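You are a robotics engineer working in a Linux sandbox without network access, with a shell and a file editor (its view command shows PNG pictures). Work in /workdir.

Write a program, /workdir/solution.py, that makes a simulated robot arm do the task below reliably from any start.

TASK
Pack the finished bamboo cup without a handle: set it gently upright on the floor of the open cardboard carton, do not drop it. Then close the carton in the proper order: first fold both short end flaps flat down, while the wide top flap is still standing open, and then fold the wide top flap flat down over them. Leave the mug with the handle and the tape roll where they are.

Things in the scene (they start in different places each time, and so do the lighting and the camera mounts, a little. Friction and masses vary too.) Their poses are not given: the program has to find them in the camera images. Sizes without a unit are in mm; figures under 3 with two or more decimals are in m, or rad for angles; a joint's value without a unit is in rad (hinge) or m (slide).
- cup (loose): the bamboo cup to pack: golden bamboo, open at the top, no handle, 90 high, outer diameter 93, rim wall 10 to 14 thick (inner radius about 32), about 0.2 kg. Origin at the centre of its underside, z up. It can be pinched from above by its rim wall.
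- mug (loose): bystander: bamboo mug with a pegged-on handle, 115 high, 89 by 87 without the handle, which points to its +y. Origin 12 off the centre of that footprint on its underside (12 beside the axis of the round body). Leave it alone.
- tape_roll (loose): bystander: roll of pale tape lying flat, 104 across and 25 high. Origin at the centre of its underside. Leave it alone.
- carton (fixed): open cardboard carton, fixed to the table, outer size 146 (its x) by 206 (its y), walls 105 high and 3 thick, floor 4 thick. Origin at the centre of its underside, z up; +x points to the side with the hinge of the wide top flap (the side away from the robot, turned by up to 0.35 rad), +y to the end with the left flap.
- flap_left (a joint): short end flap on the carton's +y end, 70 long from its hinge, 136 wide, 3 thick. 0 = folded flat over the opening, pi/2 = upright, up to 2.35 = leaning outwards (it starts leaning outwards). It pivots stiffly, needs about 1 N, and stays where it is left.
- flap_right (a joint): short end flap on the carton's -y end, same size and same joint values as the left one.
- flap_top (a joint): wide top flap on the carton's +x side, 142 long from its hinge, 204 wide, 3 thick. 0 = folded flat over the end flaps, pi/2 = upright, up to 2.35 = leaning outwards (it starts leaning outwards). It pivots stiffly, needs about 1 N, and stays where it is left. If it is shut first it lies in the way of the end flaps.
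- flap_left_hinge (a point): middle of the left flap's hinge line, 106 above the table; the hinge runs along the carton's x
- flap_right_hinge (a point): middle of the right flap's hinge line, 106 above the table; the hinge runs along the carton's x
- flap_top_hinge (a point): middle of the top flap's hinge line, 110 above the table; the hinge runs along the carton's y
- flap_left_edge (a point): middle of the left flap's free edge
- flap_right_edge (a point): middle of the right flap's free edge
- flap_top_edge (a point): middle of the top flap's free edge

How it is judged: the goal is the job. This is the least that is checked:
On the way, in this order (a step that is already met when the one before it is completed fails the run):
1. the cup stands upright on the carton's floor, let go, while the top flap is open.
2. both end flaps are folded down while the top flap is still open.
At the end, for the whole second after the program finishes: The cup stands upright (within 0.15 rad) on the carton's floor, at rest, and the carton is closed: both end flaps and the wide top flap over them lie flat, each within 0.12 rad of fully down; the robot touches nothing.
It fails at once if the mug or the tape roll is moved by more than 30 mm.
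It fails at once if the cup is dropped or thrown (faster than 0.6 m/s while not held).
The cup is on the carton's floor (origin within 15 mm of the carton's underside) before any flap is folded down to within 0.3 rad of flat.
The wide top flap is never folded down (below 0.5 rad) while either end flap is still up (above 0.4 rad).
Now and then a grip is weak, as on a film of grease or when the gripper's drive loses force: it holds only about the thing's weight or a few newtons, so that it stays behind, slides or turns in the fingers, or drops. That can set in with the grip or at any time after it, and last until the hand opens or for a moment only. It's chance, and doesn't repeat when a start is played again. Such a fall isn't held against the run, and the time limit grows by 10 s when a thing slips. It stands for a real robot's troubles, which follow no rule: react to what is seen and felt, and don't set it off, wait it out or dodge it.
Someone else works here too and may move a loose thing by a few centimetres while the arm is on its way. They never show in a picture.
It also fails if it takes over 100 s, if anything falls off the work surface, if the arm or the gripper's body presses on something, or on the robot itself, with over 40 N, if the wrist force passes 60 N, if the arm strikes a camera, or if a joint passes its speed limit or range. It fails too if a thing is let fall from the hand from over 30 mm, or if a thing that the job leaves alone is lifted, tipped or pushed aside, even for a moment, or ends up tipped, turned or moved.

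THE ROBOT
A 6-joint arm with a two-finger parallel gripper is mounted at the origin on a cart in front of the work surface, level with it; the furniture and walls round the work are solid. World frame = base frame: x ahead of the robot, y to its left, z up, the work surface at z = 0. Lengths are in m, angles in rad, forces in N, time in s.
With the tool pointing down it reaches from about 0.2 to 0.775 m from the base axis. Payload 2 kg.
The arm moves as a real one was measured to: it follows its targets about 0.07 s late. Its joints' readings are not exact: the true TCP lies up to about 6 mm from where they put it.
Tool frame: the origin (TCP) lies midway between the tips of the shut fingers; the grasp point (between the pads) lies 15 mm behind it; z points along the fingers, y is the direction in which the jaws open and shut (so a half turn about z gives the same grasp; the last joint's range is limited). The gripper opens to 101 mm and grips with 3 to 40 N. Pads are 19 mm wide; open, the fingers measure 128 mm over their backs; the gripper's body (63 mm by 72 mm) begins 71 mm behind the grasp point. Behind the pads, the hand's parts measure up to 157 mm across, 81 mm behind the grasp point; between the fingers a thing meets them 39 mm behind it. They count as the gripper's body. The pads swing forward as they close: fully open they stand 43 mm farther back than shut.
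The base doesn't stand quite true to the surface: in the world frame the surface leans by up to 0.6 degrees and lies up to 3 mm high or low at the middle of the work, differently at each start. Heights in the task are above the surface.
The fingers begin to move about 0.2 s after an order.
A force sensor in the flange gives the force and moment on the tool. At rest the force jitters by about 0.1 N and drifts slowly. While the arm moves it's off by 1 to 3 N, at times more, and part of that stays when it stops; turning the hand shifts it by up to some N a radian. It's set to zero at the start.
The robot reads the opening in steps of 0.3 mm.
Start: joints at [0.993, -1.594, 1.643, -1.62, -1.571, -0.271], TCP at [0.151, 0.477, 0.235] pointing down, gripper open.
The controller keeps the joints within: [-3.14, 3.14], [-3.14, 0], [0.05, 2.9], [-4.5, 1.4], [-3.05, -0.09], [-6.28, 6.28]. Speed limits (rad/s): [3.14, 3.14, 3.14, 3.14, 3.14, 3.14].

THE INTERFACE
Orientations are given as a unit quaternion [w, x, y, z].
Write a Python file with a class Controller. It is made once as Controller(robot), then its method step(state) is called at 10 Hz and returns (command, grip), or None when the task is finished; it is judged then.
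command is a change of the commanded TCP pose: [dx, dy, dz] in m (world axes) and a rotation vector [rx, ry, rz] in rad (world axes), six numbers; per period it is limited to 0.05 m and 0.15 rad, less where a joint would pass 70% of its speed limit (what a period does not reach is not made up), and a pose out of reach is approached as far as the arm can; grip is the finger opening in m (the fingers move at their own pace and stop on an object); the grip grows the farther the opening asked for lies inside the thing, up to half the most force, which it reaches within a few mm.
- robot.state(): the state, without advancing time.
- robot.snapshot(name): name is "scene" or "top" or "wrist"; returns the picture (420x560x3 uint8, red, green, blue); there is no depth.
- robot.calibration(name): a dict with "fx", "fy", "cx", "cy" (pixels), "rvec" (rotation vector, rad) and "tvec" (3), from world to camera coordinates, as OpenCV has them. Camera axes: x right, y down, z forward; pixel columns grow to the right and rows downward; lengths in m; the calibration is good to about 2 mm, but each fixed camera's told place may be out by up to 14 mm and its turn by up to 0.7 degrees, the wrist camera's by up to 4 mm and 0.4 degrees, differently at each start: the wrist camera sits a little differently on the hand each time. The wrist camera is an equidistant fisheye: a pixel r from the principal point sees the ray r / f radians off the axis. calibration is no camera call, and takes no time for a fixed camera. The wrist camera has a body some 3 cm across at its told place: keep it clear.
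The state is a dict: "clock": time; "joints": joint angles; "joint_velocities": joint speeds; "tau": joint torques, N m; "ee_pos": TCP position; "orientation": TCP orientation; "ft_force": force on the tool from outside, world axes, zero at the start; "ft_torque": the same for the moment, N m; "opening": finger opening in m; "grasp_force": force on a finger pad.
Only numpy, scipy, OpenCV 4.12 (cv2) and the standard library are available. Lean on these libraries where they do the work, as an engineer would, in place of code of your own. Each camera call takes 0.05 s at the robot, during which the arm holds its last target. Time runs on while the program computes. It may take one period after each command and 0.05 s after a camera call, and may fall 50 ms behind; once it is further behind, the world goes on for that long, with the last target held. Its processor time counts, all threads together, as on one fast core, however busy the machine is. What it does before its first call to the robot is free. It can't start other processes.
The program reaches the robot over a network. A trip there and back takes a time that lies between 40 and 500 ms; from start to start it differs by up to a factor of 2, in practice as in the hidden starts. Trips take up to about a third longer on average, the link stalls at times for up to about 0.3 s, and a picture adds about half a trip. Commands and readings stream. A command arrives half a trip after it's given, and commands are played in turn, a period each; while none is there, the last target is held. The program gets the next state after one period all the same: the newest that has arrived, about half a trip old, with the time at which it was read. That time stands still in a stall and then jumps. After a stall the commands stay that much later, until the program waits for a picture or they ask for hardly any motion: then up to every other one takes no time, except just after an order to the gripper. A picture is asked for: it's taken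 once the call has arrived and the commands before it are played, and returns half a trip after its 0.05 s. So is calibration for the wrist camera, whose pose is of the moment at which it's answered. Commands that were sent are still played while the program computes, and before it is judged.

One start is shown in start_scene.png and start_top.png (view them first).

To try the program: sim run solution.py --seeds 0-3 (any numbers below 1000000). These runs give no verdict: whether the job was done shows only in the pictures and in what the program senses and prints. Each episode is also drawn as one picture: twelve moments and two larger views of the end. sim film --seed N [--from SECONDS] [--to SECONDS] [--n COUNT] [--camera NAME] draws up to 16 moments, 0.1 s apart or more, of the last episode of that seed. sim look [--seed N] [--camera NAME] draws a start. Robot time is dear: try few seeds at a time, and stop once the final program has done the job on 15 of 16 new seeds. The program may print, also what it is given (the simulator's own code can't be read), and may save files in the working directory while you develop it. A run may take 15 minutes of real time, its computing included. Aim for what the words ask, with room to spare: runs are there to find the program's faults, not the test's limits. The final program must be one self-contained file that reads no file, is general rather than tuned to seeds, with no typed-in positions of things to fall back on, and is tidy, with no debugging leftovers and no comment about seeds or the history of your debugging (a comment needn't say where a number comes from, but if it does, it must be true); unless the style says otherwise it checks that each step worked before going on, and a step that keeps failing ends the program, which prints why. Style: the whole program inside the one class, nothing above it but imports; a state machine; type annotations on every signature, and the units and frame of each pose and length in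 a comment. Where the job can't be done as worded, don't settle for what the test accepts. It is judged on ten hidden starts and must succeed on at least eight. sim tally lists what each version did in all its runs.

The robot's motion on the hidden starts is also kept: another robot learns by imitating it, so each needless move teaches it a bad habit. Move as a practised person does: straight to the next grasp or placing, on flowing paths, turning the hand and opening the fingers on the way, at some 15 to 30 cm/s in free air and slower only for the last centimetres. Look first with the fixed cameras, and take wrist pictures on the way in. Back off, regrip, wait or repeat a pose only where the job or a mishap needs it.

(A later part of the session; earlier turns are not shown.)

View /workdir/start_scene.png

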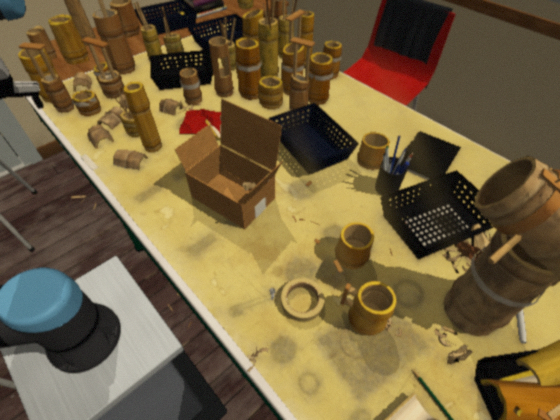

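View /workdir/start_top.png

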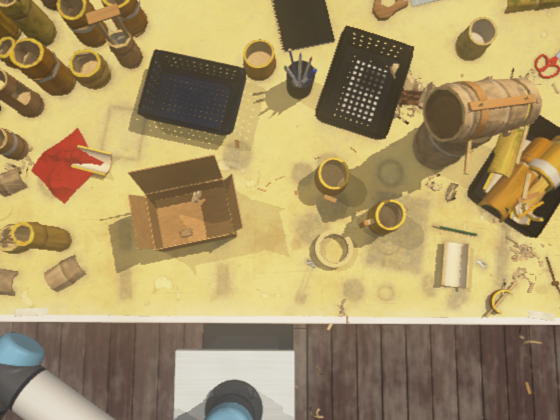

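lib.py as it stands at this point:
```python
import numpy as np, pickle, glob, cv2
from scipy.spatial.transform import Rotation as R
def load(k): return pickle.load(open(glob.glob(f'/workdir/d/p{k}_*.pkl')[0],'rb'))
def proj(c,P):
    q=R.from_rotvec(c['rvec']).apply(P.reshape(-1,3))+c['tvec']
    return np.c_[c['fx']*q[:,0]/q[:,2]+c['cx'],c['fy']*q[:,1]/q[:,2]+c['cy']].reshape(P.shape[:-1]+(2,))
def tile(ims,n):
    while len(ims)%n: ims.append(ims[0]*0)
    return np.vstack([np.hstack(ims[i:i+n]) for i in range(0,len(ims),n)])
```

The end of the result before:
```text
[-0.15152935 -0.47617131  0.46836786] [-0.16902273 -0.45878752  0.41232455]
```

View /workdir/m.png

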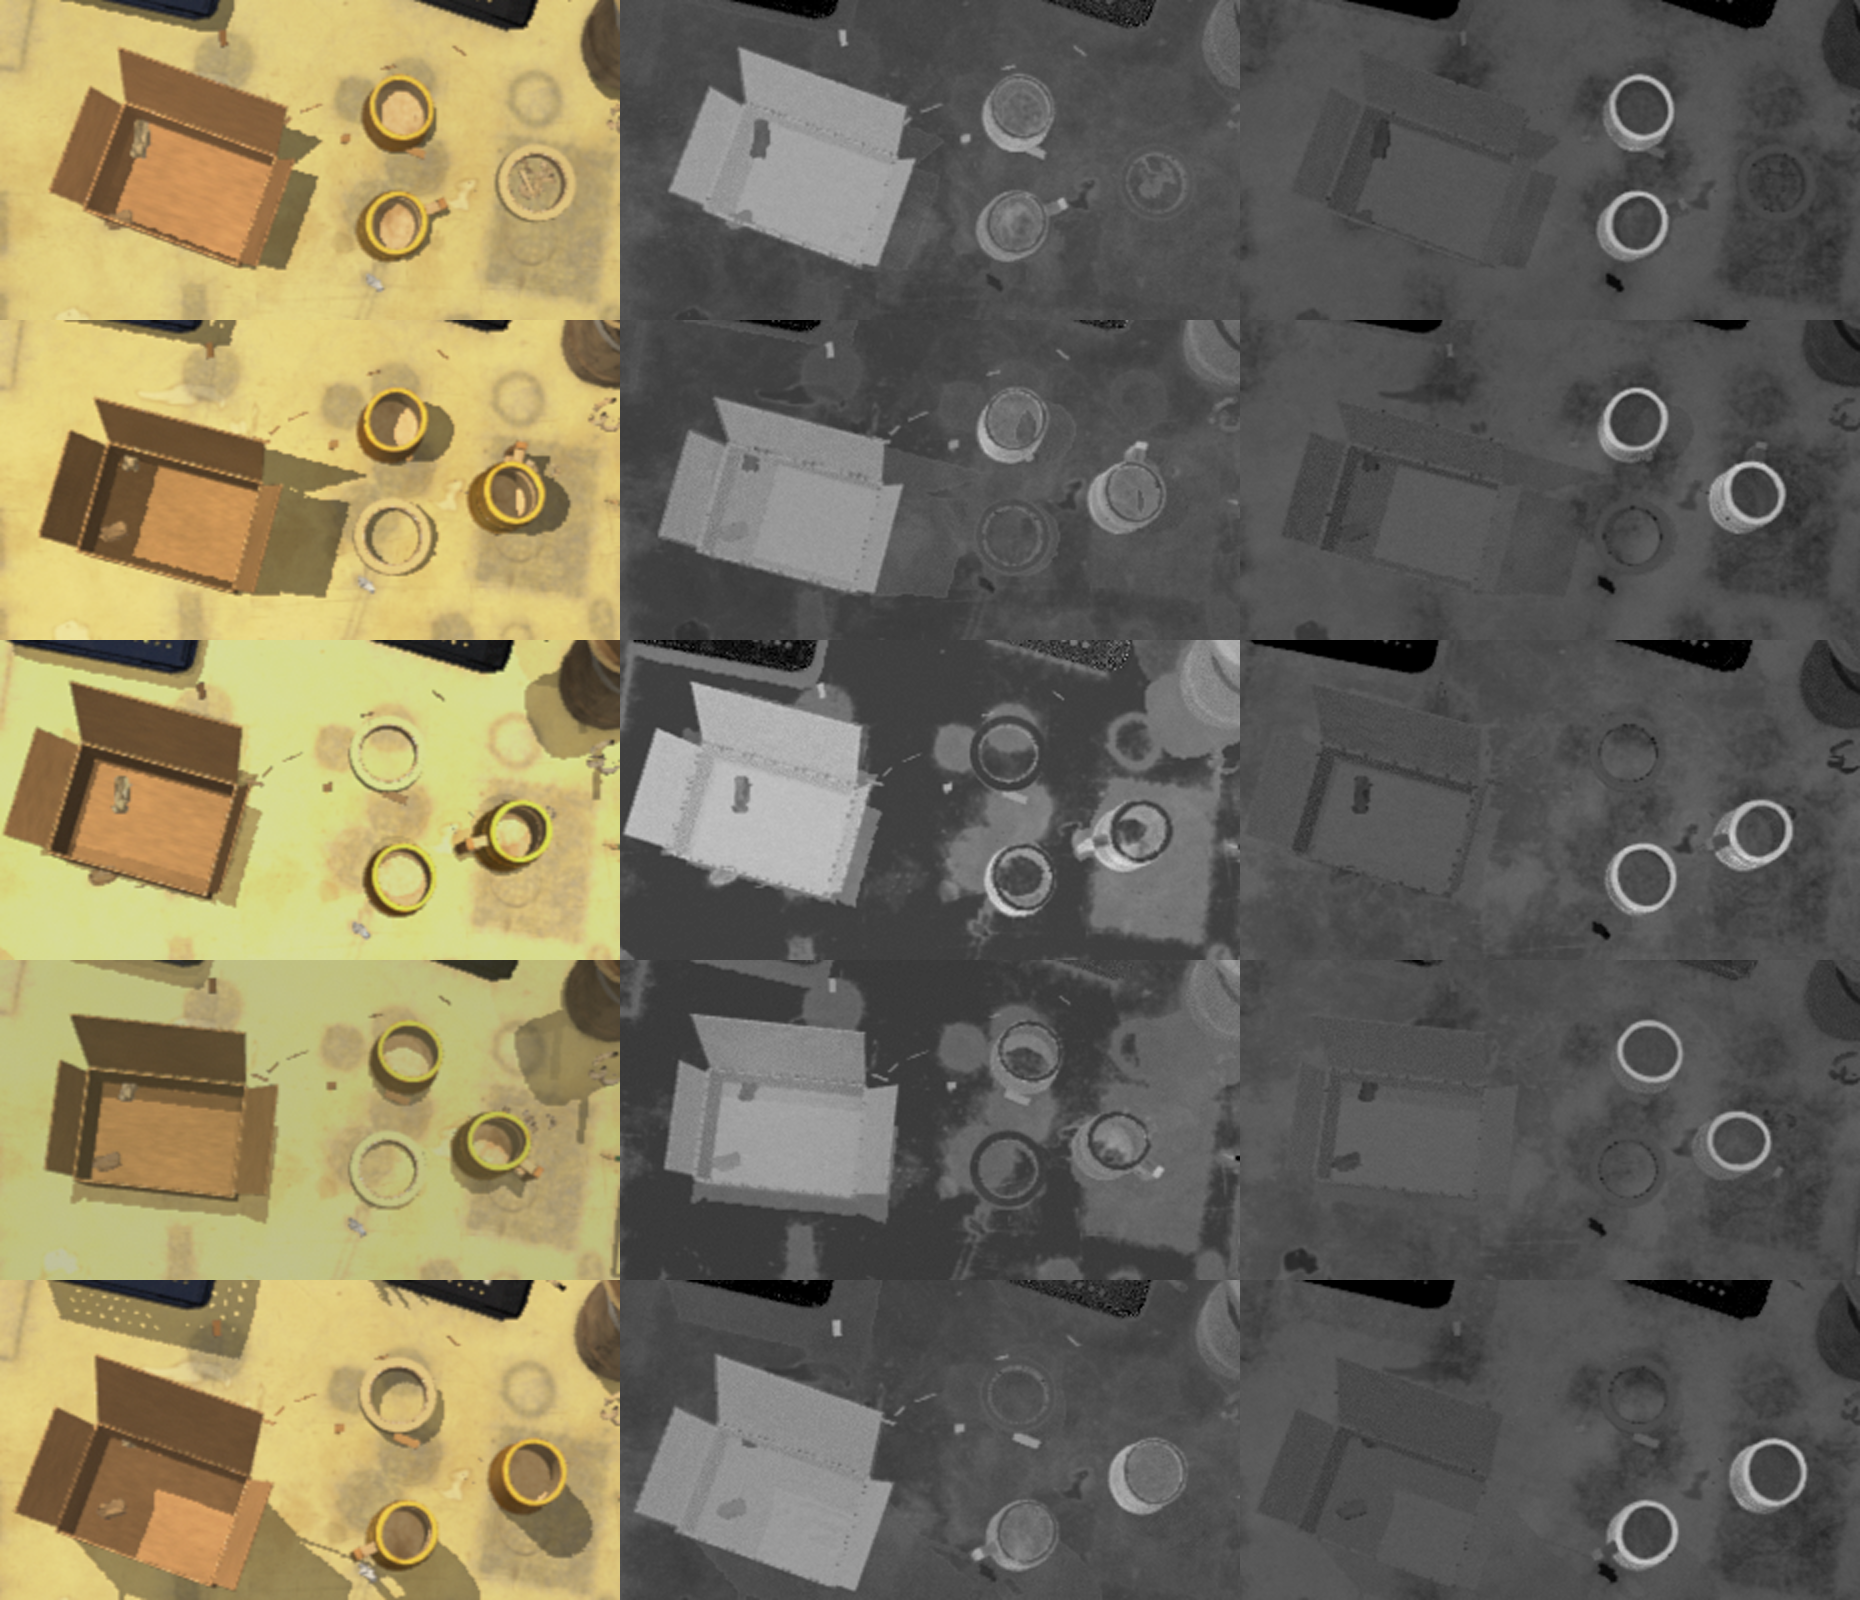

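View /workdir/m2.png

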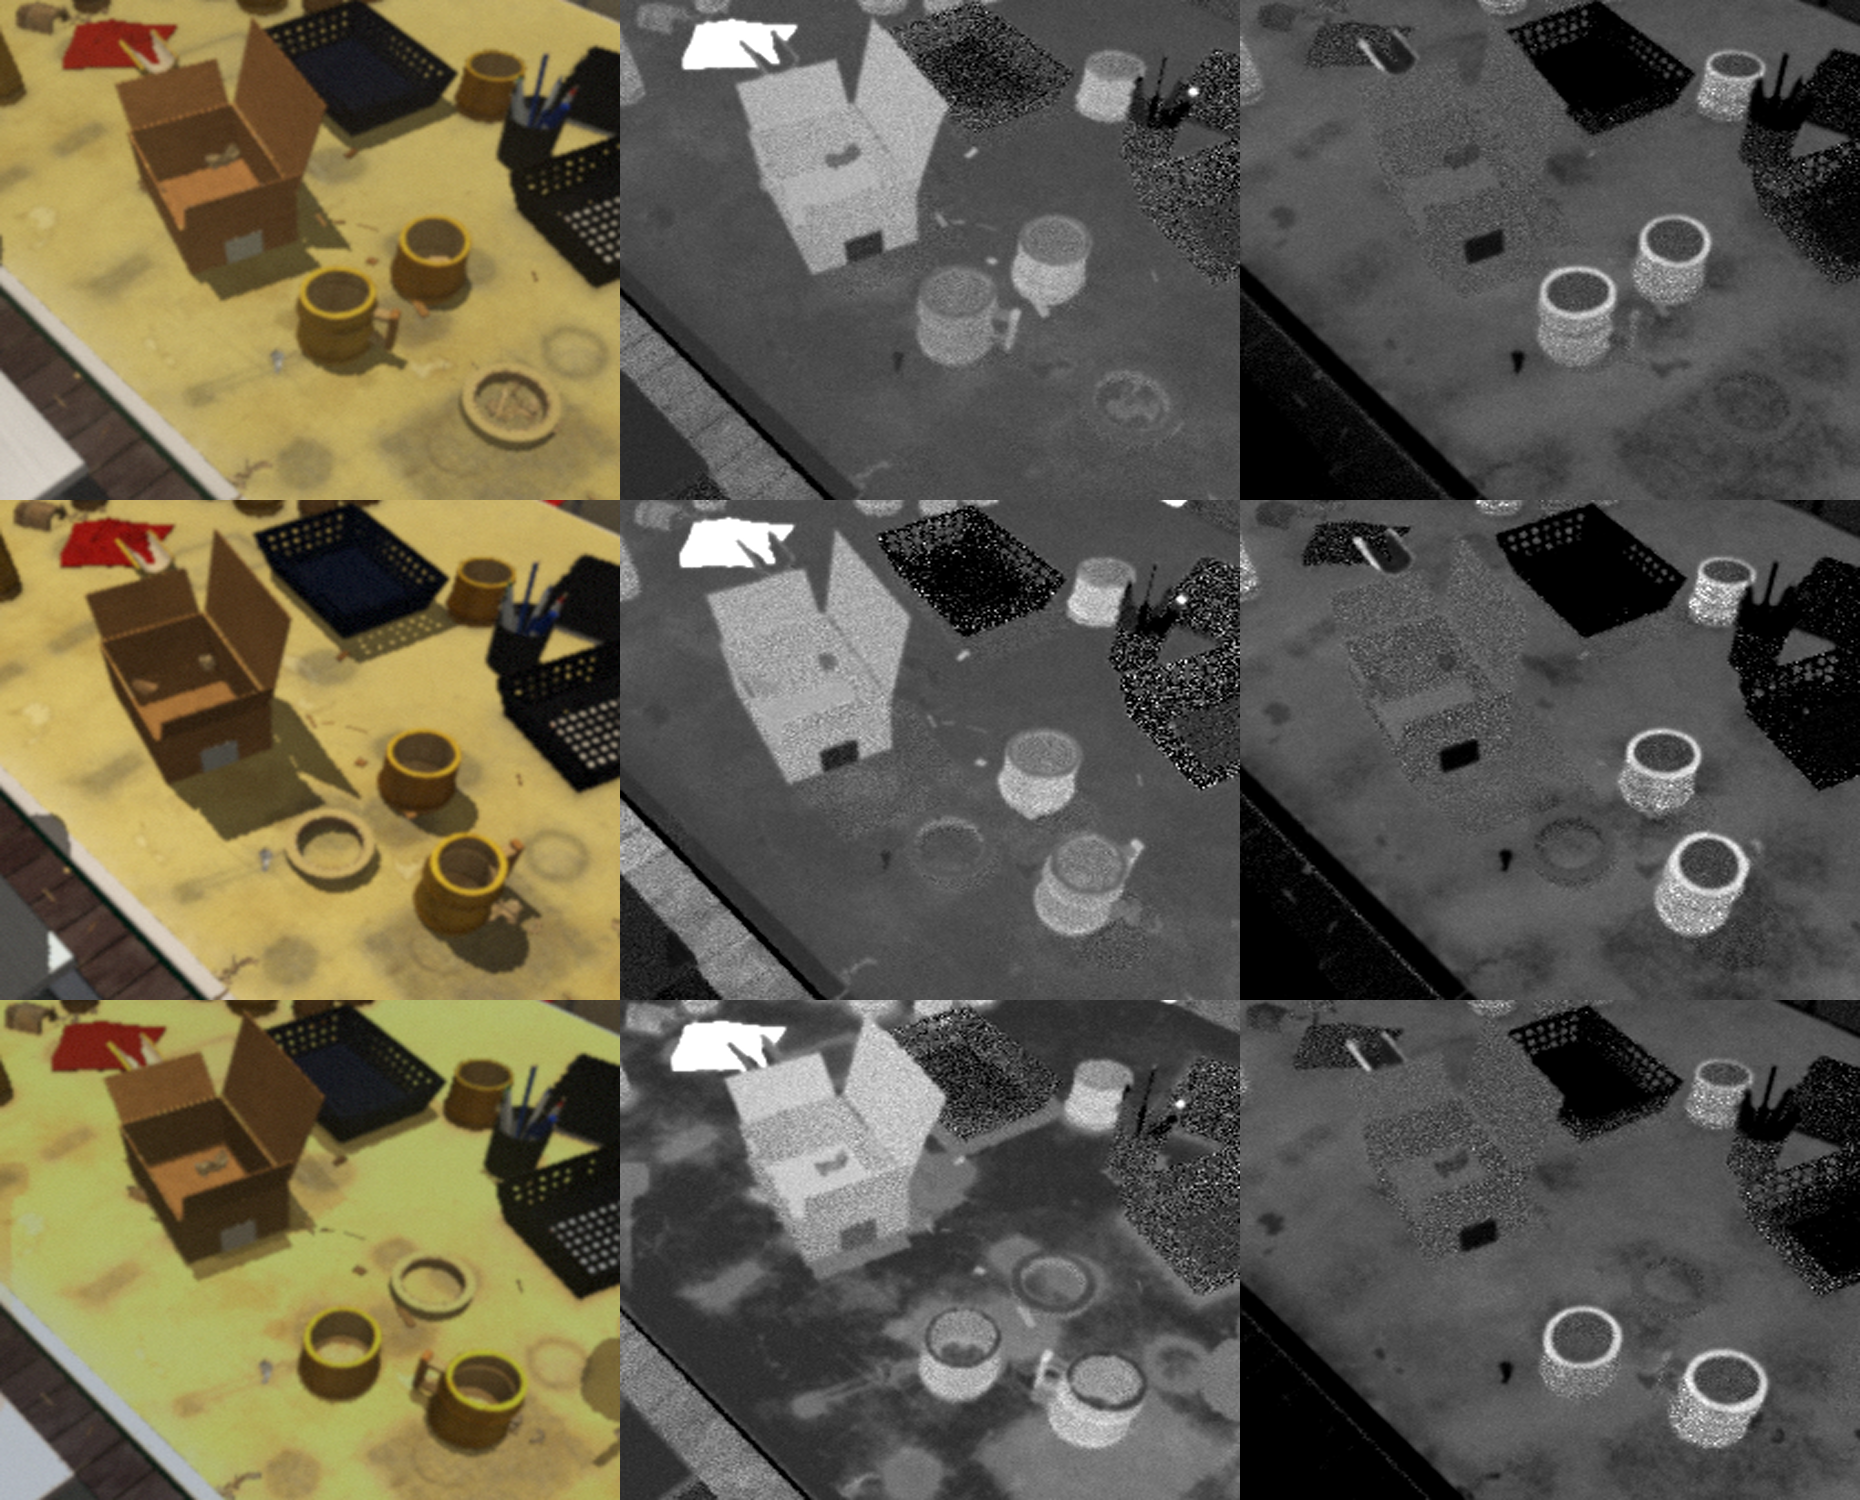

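```bash
cd /workdir; cat > solution.py <<'E'
from collections.abc import Callable, Generator
from typing import Any, NamedTuple

import cv2
import numpy as np
from scipy.ndimage import map_coordinates, uniform_filter1d
from scipy.optimize import least_squares
from scipy.spatial.transform import Rotation


class Controller:
    """Packs the bamboo cup into the carton and folds the three flaps shut.

    A state machine: each state is a generator that yields one command per period and
    returns the name of the next state. Lengths are in m, angles in rad, forces in N.
    A hand pose is [x, y, z, yaw, tilt]: the TCP in the world frame, the heading of the
    tool's x axis (the camera's side) and the turn about the jaw axis (0 = pointing down).
    The carton is [x, y, z, yaw, left, right, top]: its origin and heading in the world
    frame, and its flap angles.
    """

    Command = tuple[np.ndarray, float]  # pose change (m, rad, world axes), opening (m)
    State = Generator[Command, None, str]
    Motion = Generator[Command, None, bool]
    Leg = tuple[np.ndarray, float]  # hand pose to pass, speed towards it (m/s)

    class View(NamedTuple):
        """A picture as two colour ratios that shadows hardly change, and its camera."""
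        warm: np.ndarray  # log(red / green): high on cardboard
        gold: np.ndarray  # log(green / blue): high on bamboo rims
        rot: np.ndarray  # world axes to camera axes
        centre: np.ndarray  # m, world frame
        focal: np.ndarray  # pixels
        principal: np.ndarray  # pixels
        fisheye: bool

    class Flap(NamedTuple):
        """A flap's geometry in the carton frame."""
        name: str
        hinge: np.ndarray  # m, middle of the hinge line
        out: np.ndarray  # unit vector, level, away from the opening
        length: float  # m, hinge to free edge
        width: float  # m

    class Failure(Exception):
        """A step that cannot be completed; the message says why."""

    UP = np.array([0.0, 0.0, 1.0])
    FLAPS = (
        Flap("left", np.array([0.0, 0.1015, 0.106]), np.array([0.0, 1.0, 0.0]), 0.070, 0.136),
        Flap("right", np.array([0.0, -0.1015, 0.106]), np.array([0.0, -1.0, 0.0]), 0.070, 0.136),
        Flap("top", np.array([0.0715, 0.0, 0.110]), np.array([1.0, 0.0, 0.0]), 0.142, 0.204),
    )
    CARTON = np.array([0.073, 0.103, 0.105])  # m, carton frame: outer half sizes, wall height
    FLOOR = 0.004  # m, thickness of the carton's floor
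    CUP_HEIGHT = 0.090  # m
    MUG_HEIGHT = 0.115  # m
    RIM_RADIUS = 0.037  # m, cup's axis to the middle of its rim
    REACH = (0.25, 0.775)  # m from the base axis, where things are looked for

    PERIOD = 0.1  # s
    BLEND = 0.4  # s, over which speed changes and corners are rounded
    FAST, BRISK, NEAR, TOUCH = 0.28, 0.18, 0.10, 0.025  # m/s
    TURN_RATE = 1.0  # rad/s
    HAND_YAW = 0.55  # rad from the carton's x: keeps the wrist camera off the top flap
    OPEN = 0.046  # m, finger opening round the rim wall
    PINCH_DEPTH = 0.030  # m, fingertips below the rim
    FINGER = 0.014  # m, half thickness of the shut fingertips
    CONTACT = 4.0  # N, rise in upward force that counts as a touch
    TRIES = 3

    def __init__(self, robot: Any) -> None:
        self.robot = robot
        self.now: dict[str, Any] = {}  # newest robot state
        self.pose = np.zeros(5)  # commanded hand pose
        self.grip = self.OPEN  # m, commanded opening
        self.lens: dict[str, dict[str, Any]] = {}
        self.mount = (np.eye(3), np.zeros(3))  # wrist camera: axes, place (m) in the tool frame
        self.carton = np.zeros(7)
        self.cup = np.zeros(3)  # m, world frame, centre of the rim
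        self.mug = np.zeros(3)  # m, world frame, centre of the rim
        self.failures: dict[str, int] = {}
        self.machine = self._run()

    def step(self, state: dict[str, Any]) -> Command | None:
        self.now = state
        return next(self.machine, None)

    # ------------------------------------------------------------------ states

    def _run(self) -> Generator[Command, None, None]:
        states = {
            "survey": self._survey,
            "measure carton": self._measure_carton,
            "pick": self._pick,
            "place": self._place,
            "fold left": lambda: self._fold(0, "fold right"),
            "fold right": lambda: self._fold(1, "fold top"),
            "fold top": lambda: self._fold(2, "withdraw"),
            "withdraw": self._withdraw,
        }
        name = "survey"
        try:
            while name != "done":
                print(f"{self.now['clock']:5.1f} s  {name}")
                name = yield from states[name]()
            print("done: the cup is packed and the carton is closed")
        except self.Failure as failure:
            print(f"stopped in '{name}': {failure}")

    def _retry(self, why: str, state: str) -> str:
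        self.failures[why] = self.failures.get(why, 0) + 1
        if self.failures[why] >= self.TRIES:
            raise self.Failure(f"{why} ({self.TRIES} times)")
        print(f"         {why}")
        return state

    def _survey(self) -> State:
        tool = self._tool_rotation(self.now)
        self.pose = np.r_[self.now["ee_pos"], np.arctan2(tool[1, 0], tool[0, 0]), 0.0]
        self.lens = {name: self.robot.calibration(name) for name in ("top", "scene", "wrist")}
        rot, centre = self._extrinsics(self.lens["wrist"])
        self.mount = (tool.T @ rot.T, tool.T @ (centre - self.now["ee_pos"]))
        top, scene = self._look("top"), self._look("scene")
        carton, vessels = self._find_carton(top), self._find_vessels(top, scene)
        if carton is None or vessels is None:
            yield from self._hold(1)
            return self._retry("the fixed cameras do not show carton, cup and mug", "survey")
        self.carton, (self.cup, self.mug) = carton, vessels
        return "measure carton"

    def _measure_carton(self) -> State:
        yield from self._glide([(self._over_carton([0.02, 0.0, 0.29]), self.FAST)])
        carton, support = self._fit_carton(self._look("wrist"), self.carton, (30, 16, 8, 4, 3), True)
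        print(carton.round(4), self.carton.round(4), support)
        if support < 0.5:
            return self._retry("the carton's outline does not fit the wrist picture", "measure carton")
        self.carton = carton
        return "pick"

    def _pick(self) -> State:
        yaw = self.carton[3] + self.HAND_YAW
        hover = self._pinch_pose(yaw, 0.065)
        clear = self._over_carton([0.0, -0.16, 0.24])
        yield from self._glide([(clear, self.FAST), (hover, self.FAST)])
        rim = self._find_rim_near(self._look("wrist"), self.cup, 0.07)
        print(rim, self.cup)
        self.cup = rim
        yield from self._glide([(self._pinch_pose(yaw, 0.02), self.BRISK), (self._pinch_pose(yaw, -self.PINCH_DEPTH), self.NEAR)])
        self.grip = 0.0
        yield from self._hold(10)
        return "place"

    def _place(self) -> State:
        side = self.RIM_RADIUS * np.array([-np.sin(self.HAND_YAW), np.cos(self.HAND_YAW)])
        below = self.CUP_HEIGHT - self.PINCH_DEPTH
        high = 0.2 + below
        lift = self.pose.copy(); lift[2] = high
        seat = self.FLOOR + below
        yield from self._glide([(lift, self.FAST), (self._over_carton([*side, high]), self.FAST),
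            (self._over_carton([*side, seat + 0.015]), self.BRISK), (self._over_carton([*side, seat - 0.012]), self.TOUCH)], self._touch_below(self.carton[2] + seat + 0.016))
        self.grip = 0.04
        yield from self._hold(6)
        yield from self._glide([(self._over_carton([*side, 0.19]), self.FAST)])
        self._look("wrist")
        return "fold left"

    def _fold(self, index: int, then: str) -> State:
        flap, angle = self.FLAPS[index], self.carton[4 + index]
        radius = flap.length - 0.02 if index < 2 else 0.115
        origin = flap.hinge + (np.array([-0.01, 0, 0]) if index < 2 else 0)

        def at(out: float, up: float) -> np.ndarray:
            return self._over_carton(origin + out * flap.out + up * self.UP)

        edge_out, edge_up = -flap.length * np.cos(angle), flap.length * np.sin(angle)
        behind = edge_out + self.FINGER + 0.018
        self.grip = 0.0
        legs = [(at(edge_out - 0.05, edge_up + 0.025), self.FAST), (at(behind, edge_up + 0.025), self.FAST), (at(behind, edge_up - 0.025), self.BRISK)]
        for a in np.linspace(np.pi / 2 + 0.1, 0.3, 6):
            legs.append((at(self.FINGER - radius * np.cos(a), radius * np.sin(a)), self.BRISK))
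        legs += [(at(self.FINGER - radius, 0.012), self.NEAR), (at(self.FINGER - radius, -0.010), self.TOUCH)]
        touched = yield from self._glide(legs, self._touch_below(self.carton[2] + flap.hinge[2] + 0.014))
        print(touched, self.now["ee_pos"][2] - self.carton[2], self.pose[2] - self.carton[2])
        return then

    def _withdraw(self) -> State:
        yield from self._glide([(self.pose + np.array([-0.04, 0, 0.1, 0, 0]), self.FAST)])
        self._look("wrist"); self._look("scene"); self._look("top")
        return "done"

    # ------------------------------------------------------------------ motion

    def _over_carton(self, point: np.ndarray | list[float]) -> np.ndarray:
        """Hand pose with the TCP at a point (m) of the carton frame."""
        return np.r_[self._to_world(self.carton, np.asarray(point)), self.carton[3] + self.HAND_YAW, 0.0]

    def _pinch_pose(self, yaw: float, above: float) -> np.ndarray:
        """Hand pose astride the cup's wall, with the TCP `above` (m) over the rim."""
        offset = [-self.RIM_RADIUS * np.sin(yaw), self.RIM_RADIUS * np.cos(yaw), above]
        return np.r_[self.cup + offset, yaw, 0.0]

    def _touch_below(self, height: float) -> Callable[[], bool]:
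        forces: list[float] = []

        def touched() -> bool:
            forces.append(self.now["ft_force"][2])
            return self.now["ee_pos"][2] < height and len(forces) > 8 and forces[-1] - np.median(forces[-8:]) > self.CONTACT
        return touched

    def _glide(self, legs: list[Leg], stop: Callable[[], bool] | None = None) -> Motion:
        """Move through the legs in one flowing path; True if `stop` ended it early."""
        poses = np.array([self.pose] + [pose for pose, _ in legs])
        steps = np.diff(poses, axis=0)
        spans = np.maximum(np.linalg.norm(steps[:, :3], axis=1) / [speed for _, speed in legs],
                           np.linalg.norm(steps[:, 3:], axis=1) / self.TURN_RATE)
        knots = np.r_[0.0, np.cumsum(spans + 1e-6)]
        periods = int(np.ceil((knots[-1] + self.BLEND) / self.PERIOD))
        times = np.linspace(-self.BLEND / 2, knots[-1] + self.BLEND / 2, 10 * periods + 1)
        path = np.column_stack([np.interp(times, knots, column) for column in poses.T])
        path = uniform_filter1d(path, int(self.BLEND / (times[1] - times[0])), axis=0, mode="nearest")
        for pose in path[10::10]:
            if stop is not None and stop():
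                return True
            turn = self._hand_rotation(pose) * self._hand_rotation(self.pose).inv()
            command = np.r_[pose[:3] - self.pose[:3], turn.as_rotvec()]
            self.pose = pose
            yield command, self.grip
        return False

    def _hold(self, periods: int) -> Generator[Command, None, None]:
        for _ in range(periods):
            yield np.zeros(6), self.grip

    @staticmethod
    def _hand_rotation(pose: np.ndarray) -> Rotation:
        return Rotation.from_euler("ZYX", [pose[3], pose[4], np.pi])

    @staticmethod
    def _tool_rotation(state: dict[str, Any]) -> np.ndarray:
        return Rotation.from_quat(state["orientation"], scalar_first=True).as_matrix()

    # ------------------------------------------------------------------ cameras

    @staticmethod
    def _extrinsics(lens: dict[str, Any]) -> tuple[np.ndarray, np.ndarray]:
        """World-to-camera rotation, and the camera's place (m, world frame)."""
        rot = Rotation.from_rotvec(lens["rvec"]).as_matrix()
        return rot, -rot.T @ lens["tvec"]

    def _look(self, name: str) -> View:
        picture, lens = self.robot.snapshot(name), self.lens[name]
        if name == "wrist":
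            self.now = self.robot.state()
            tool = self._tool_rotation(self.now)
            rot, centre = (tool @ self.mount[0]).T, self.now["ee_pos"] + tool @ self.mount[1]
        else:
            rot, centre = self._extrinsics(lens)
        red, green, blue = cv2.split(cv2.log(cv2.GaussianBlur(picture.astype(np.float32), (3, 3), 0.6) + 8))
        return self.View(red - green, green - blue, rot, centre, np.array([lens["fx"], lens["fy"]]),
                         np.array([lens["cx"], lens["cy"]]), name == "wrist")

    @staticmethod
    def _project(view: View, points: np.ndarray) -> np.ndarray:
        """Pixels of points (m, world frame, any leading shape)."""
        rays = (points - view.centre) @ view.rot.T
        if view.fisheye:
            off_axis = np.hypot(rays[..., 0], rays[..., 1]) + 1e-9
            scale = np.arctan2(off_axis, rays[..., 2]) / off_axis
        else:
            scale = 1 / rays[..., 2]
        return rays[..., :2] * scale[..., None] * view.focal + view.principal

    @staticmethod
    def _sample(image: np.ndarray, pixels: np.ndarray) -> np.ndarray:
        return cv2.remap(image, pixels.astype(np.float32), None, cv2.INTER_LINEAR, borderMode=cv2.BORDER_REPLICATE)

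    @staticmethod
    def _grid(centre: np.ndarray, half: tuple[float, float], cell: float) -> np.ndarray:
        """Level grid of points (m, world frame) round a centre."""
        x, y = (np.arange(-h, h + cell / 2, cell) for h in half)
        return centre + np.dstack([*np.meshgrid(x, y, indexing="ij"), np.zeros((len(x), len(y)))])

    def _work_grid(self, height: float, cell: float) -> tuple[np.ndarray, np.ndarray]:
        """Level grid (m, world frame) ahead of the robot, and which of it is within reach."""
        near, far = self.REACH
        grid = self._grid(np.array([(near + far) / 2, 0.0, height]), ((far - near) / 2, 0.6), cell)
        return grid, np.hypot(grid[..., 0], grid[..., 1]) < far

    # ------------------------------------------------------------------ carton

    @staticmethod
    def _to_world(carton: np.ndarray, points: np.ndarray) -> np.ndarray:
        """Points (m) from the carton frame to the world frame."""
        cos, sin = np.cos(carton[3]), np.sin(carton[3])
        return points @ np.array([[cos, sin, 0], [-sin, cos, 0], [0, 0, 1]]) + carton[:3]

    def _panels(self, carton: np.ndarray) -> np.ndarray:
        """Corners (m, world frame) of the carton's floor, walls and flaps: 8 x 4 x 3."""
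        base = np.array([[1, 1, 0], [-1, 1, 0], [-1, -1, 0], [1, -1, 0]]) * self.CARTON
        wall = self.CARTON * self.UP
        panels = [base] + [[base[i - 1], base[i], base[i] + wall, base[i - 1] + wall] for i in range(4)]
        for flap, angle in zip(self.FLAPS, carton[4:]):
            half = flap.width / 2 * flap.out[[1, 0, 2]]
            edge = flap.hinge + flap.length * (np.sin(angle) * self.UP - np.cos(angle) * flap.out)
            panels.append([flap.hinge - half, flap.hinge + half, edge + half, edge - half])
        return self._to_world(carton, np.array(panels))

    def _outline(self, view: View, carton: np.ndarray) -> np.ndarray:
        """Pixels along the four sides of every panel: 8 x 4 x 12 x 2."""
        corners = self._panels(carton)[:, :, None]
        share = np.linspace(0, 1, 12)[:, None]
        return self._project(view, corners + share * (np.roll(corners, -1, axis=1) - corners))

    def _find_carton(self, top: View) -> np.ndarray | None:
        """The carton, from the largest cardboard-coloured patch within reach."""
        cell = 0.004  # m
        grid, in_reach = self._work_grid(self.CARTON[2], cell)
        warm = self._sample(top.warm, self._project(top, grid))
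        warm -= np.median(warm)
        mask = cv2.morphologyEx(((warm > 0.2) & (warm < 0.7) & in_reach).astype(np.uint8), cv2.MORPH_OPEN, np.ones((5, 5)))
        count, labels, stats, _ = cv2.connectedComponentsWithStats(mask)
        if count < 2:
            return None
        middle = grid[labels == 1 + np.argmax(stats[1:, cv2.CC_STAT_AREA])].mean(axis=0)
        fits = [self._fit_carton(top, np.array([middle[0] - 0.025, middle[1], 0, yaw, 2, 2, 2]), (14, 10, 6, 3), False)
                for yaw in (-0.2, 0.2)]
        carton, support = max(fits, key=lambda fit: fit[1])
        return carton if support > 0.6 else None

    def _fit_carton(self, view: View, guess: np.ndarray, windows: tuple[int, ...], free_height: bool) -> tuple[np.ndarray, float]:
        """Fit the carton's silhouette to the picture, searching ever narrower windows (pixels).

        Returns the carton and the share of its silhouette that lies on an edge.
        """
        rows, columns = view.warm.shape
        lowest = view.principal[1] + 0.2 * view.focal[1] if view.fisheye else rows  # the hand hides the rest
        leeway = np.array([0.03, 0.03, 0.005 if free_height else 1e-4, 0.3, 0.3, 0.3, 0.3])  # m, rad
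        carton, support = guess, 0.0
        for window in windows:
            outline = self._outline(view, carton)
            body = np.zeros((rows, columns), np.uint8)
            for panel in outline:
                cv2.fillPoly(body, [np.rint(panel.reshape(-1, 2)).astype(np.int32)], 255)
            normals = np.gradient(outline, axis=2)[:, :, 1:-1, ::-1].reshape(-1, 2) * [1, -1]
            normals /= np.linalg.norm(normals, axis=1, keepdims=True) + 1e-9
            pixels = outline[:, :, 1:-1].reshape(-1, 2)
            covered = self._sample(body, pixels[:, None] + normals[:, None] * [[-2.5], [2.5]]) > 127
            normals[covered[:, 1]] *= -1
            keep = (covered[:, 0] != covered[:, 1]) & np.all((pixels > 3) & (pixels < [columns - 3, lowest - 3]), axis=1)
            if keep.sum() < 20:
                return guess, 0.0
            pixels, normals = pixels[keep], normals[keep]
            offsets = np.arange(-window, window + 0.1, 0.5)
            ends = pixels[:, None] + normals[:, None] * offsets[:, None]
            drop = self._sample(view.warm, ends - 1.5 * normals[:, None]) - self._sample(view.warm, ends + 1.5 * normals[:, None])
            peak = np.abs(offsets - offsets[drop.argmax(axis=1), None]) <= 2
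            weight = peak * np.maximum(drop - drop.max(axis=1, keepdims=True) / 2, 0) + 1e-9
            edges = pixels + normals * (weight @ offsets / weight.sum(axis=1))[:, None]
            strong = drop.max(axis=1) > 0.08

            def misfit(trial: np.ndarray) -> np.ndarray:
                moved = self._outline(view, trial)[:, :, 1:-1].reshape(-1, 2)[keep]
                return np.r_[np.sum((moved - edges) * normals, axis=1)[strong], (trial - guess) / leeway]

            fit = least_squares(misfit, carton, loss="cauchy", f_scale=window / 4, x_scale=leeway, max_nfev=4)
            carton, support = fit.x, np.sum(np.abs(fit.fun[:-7]) < 1.5) / keep.sum()
        return carton, float(support)

    # ------------------------------------------------------------------ cup and mug

    def _rims(self, view: View, grid: np.ndarray, cell: float) -> list[tuple[np.ndarray, float]]:
        """Golden rings in the grid's plane, best first: centre (m, world frame) and score."""
        half = int(0.048 / cell)
        radius = cell * np.hypot(*np.mgrid[-half:half + 1, -half:half + 1])
        ring = np.exp(-0.5 * ((radius - self.RIM_RADIUS) / 0.004) ** 2).astype(np.float32)
        gold = cv2.copyMakeBorder(self._sample(view.gold, self._project(view, grid)), *[half] * 4, cv2.BORDER_REPLICATE)
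        score = cv2.matchTemplate(gold, ring, cv2.TM_CCOEFF_NORMED)
        strength = cv2.matchTemplate(gold, ring, cv2.TM_CCOEFF) / (ring.var() * ring.size)
        peaks = np.argwhere((score == cv2.dilate(score, np.ones((half, half)))) & (score > 0.45) & (strength > 0.15))
        return sorted(((grid[i, j], float(score[i, j])) for i, j in peaks), key=lambda rim: -rim[1])

    def _find_vessels(self, top: View, scene: View) -> tuple[np.ndarray, np.ndarray] | None:
        """Rim centres (m, world frame) of cup and mug: of the two rims in reach, the cup's is the lower."""
        cell = 0.002  # m
        grid, _ = self._work_grid((self.CUP_HEIGHT + self.MUG_HEIGHT) / 2, cell)
        found = []
        for seen, _ in self._rims(top, grid, cell):
            others = self._rims(scene, self._grid(seen, (0.1, 0.1), cell), cell)
            if others and np.hypot(*seen[:2]) < self.REACH[1] and np.linalg.norm(others[0][0] - seen) < 0.06:
                rays = np.column_stack([seen - top.centre, scene.centre - others[0][0]])
                along = np.linalg.lstsq(rays, scene.centre - top.centre, rcond=None)[0]
                found.append((top.centre[2] + along[0] * rays[2, 0], seen))
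        if len(found) < 2:
            return None
        (low, cup), (high, mug) = sorted(found[:2], key=lambda rim: rim[0])
        if high - low < 0.4 * (self.MUG_HEIGHT - self.CUP_HEIGHT):
            return None
        self.dbg = (low, high, len(found))
        return self._at_height(top, cup, self.CUP_HEIGHT), self._at_height(top, mug, self.MUG_HEIGHT)

    @staticmethod
    def _at_height(view: View, point: np.ndarray, height: float) -> np.ndarray:
        """Where the camera's ray through a point meets a level plane (m, world frame)."""
        return view.centre + (point - view.centre) * (height - view.centre[2]) / (point[2] - view.centre[2])

    def _find_rim_near(self, view: View, guess: np.ndarray, within: float) -> np.ndarray | None:
        cell = 0.001  # m
        rims = self._rims(view, self._grid(guess, (within + 0.045,) * 2, cell), cell)
        print(rims)
        return next((rim for rim, _ in rims if np.linalg.norm(rim - guess) < within), None)
E
cat >> lib.py <<'E'
class Fake:
    def __init__(s,d): s.d=d
    def snapshot(s,n): return s.d[n]
    def calibration(s,n): return s.d[n+'_cal']
    def state(s): return s.d['state']
def draw(c,view,img,carton,k=3):
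    im=cv2.resize(img[...,::-1],None,fx=k,fy=k,interpolation=cv2.INTER_CUBIC)
    for p in c._outline(view,carton): cv2.polylines(im,[np.rint(((p.reshape(-1,2)+.5)*k-.5)*8).astype('i4')],True,(255,0,0),1,cv2.LINE_AA,3)
    return im
E
cat > t1.py <<'E'
from lib import *; import time
from solution import Controller
np.set_printoptions(precision=3,suppress=True)
ims=[]
for k in range(12):
    d=load(k);c=Controller(Fake(d));c.lens={n:d[n+'_cal'] for n in('top','scene','wrist')}
    t=time.process_time();top=c._look('top');sc=c._look('scene');ca=c._find_carton(top);t1=time.process_time();v=c._find_vessels(top,sc);t2=time.process_time()
    g,_=c._work_grid(.1025,.002)
    print(k,ca,round(c._fit_carton(top,ca,(3,),False)[1],2),v,np.array(c.dbg),round(t1-t,3),round(t2-t1,3),[round(s,2) for _,s in c._rims(top,g,.002)])
    im=draw(c,top,d['top'],ca,2)
    cv2.circle(im,tuple((c._project(top,v[0])*2).astype(int).tolist()),4,(0,0,255),-1)
    ims.append(im[220:560,220:880])
cv2.imwrite('m.png',tile(ims,3))
E
python3 t1.py
```

View /workdir/m.png

```text
Traceback (most recent call last):
  File "/workdir/t1.py", line 9, in <module>
    print(k,ca,round(c._fit_carton(top,ca,(3,),False)[1],2),v,np.array(c.dbg),round(t1-t,3),round(t2-t1,3),[round(s,2) for _,s in c._rims(top,g,.002)])
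                     ~~~~~~~~~~~~~^^^^^^^^^^^^^^^^^^^
  File "/workdir/solution.py", line 341, in _fit_carton
    outline = self._outline(view, carton)
  File "/workdir/solution.py", line 311, in _outline
    corners = self._panels(carton)[:, :, None]
              ~~~~~~~~~~~~^^^^^^^^
  File "/workdir/solution.py", line 303, in _panels
    for flap, angle in zip(self.FLAPS, carton[4:]):
                                       ~~~~~~^^^^
TypeError: 'NoneType' object is not subscriptable
```

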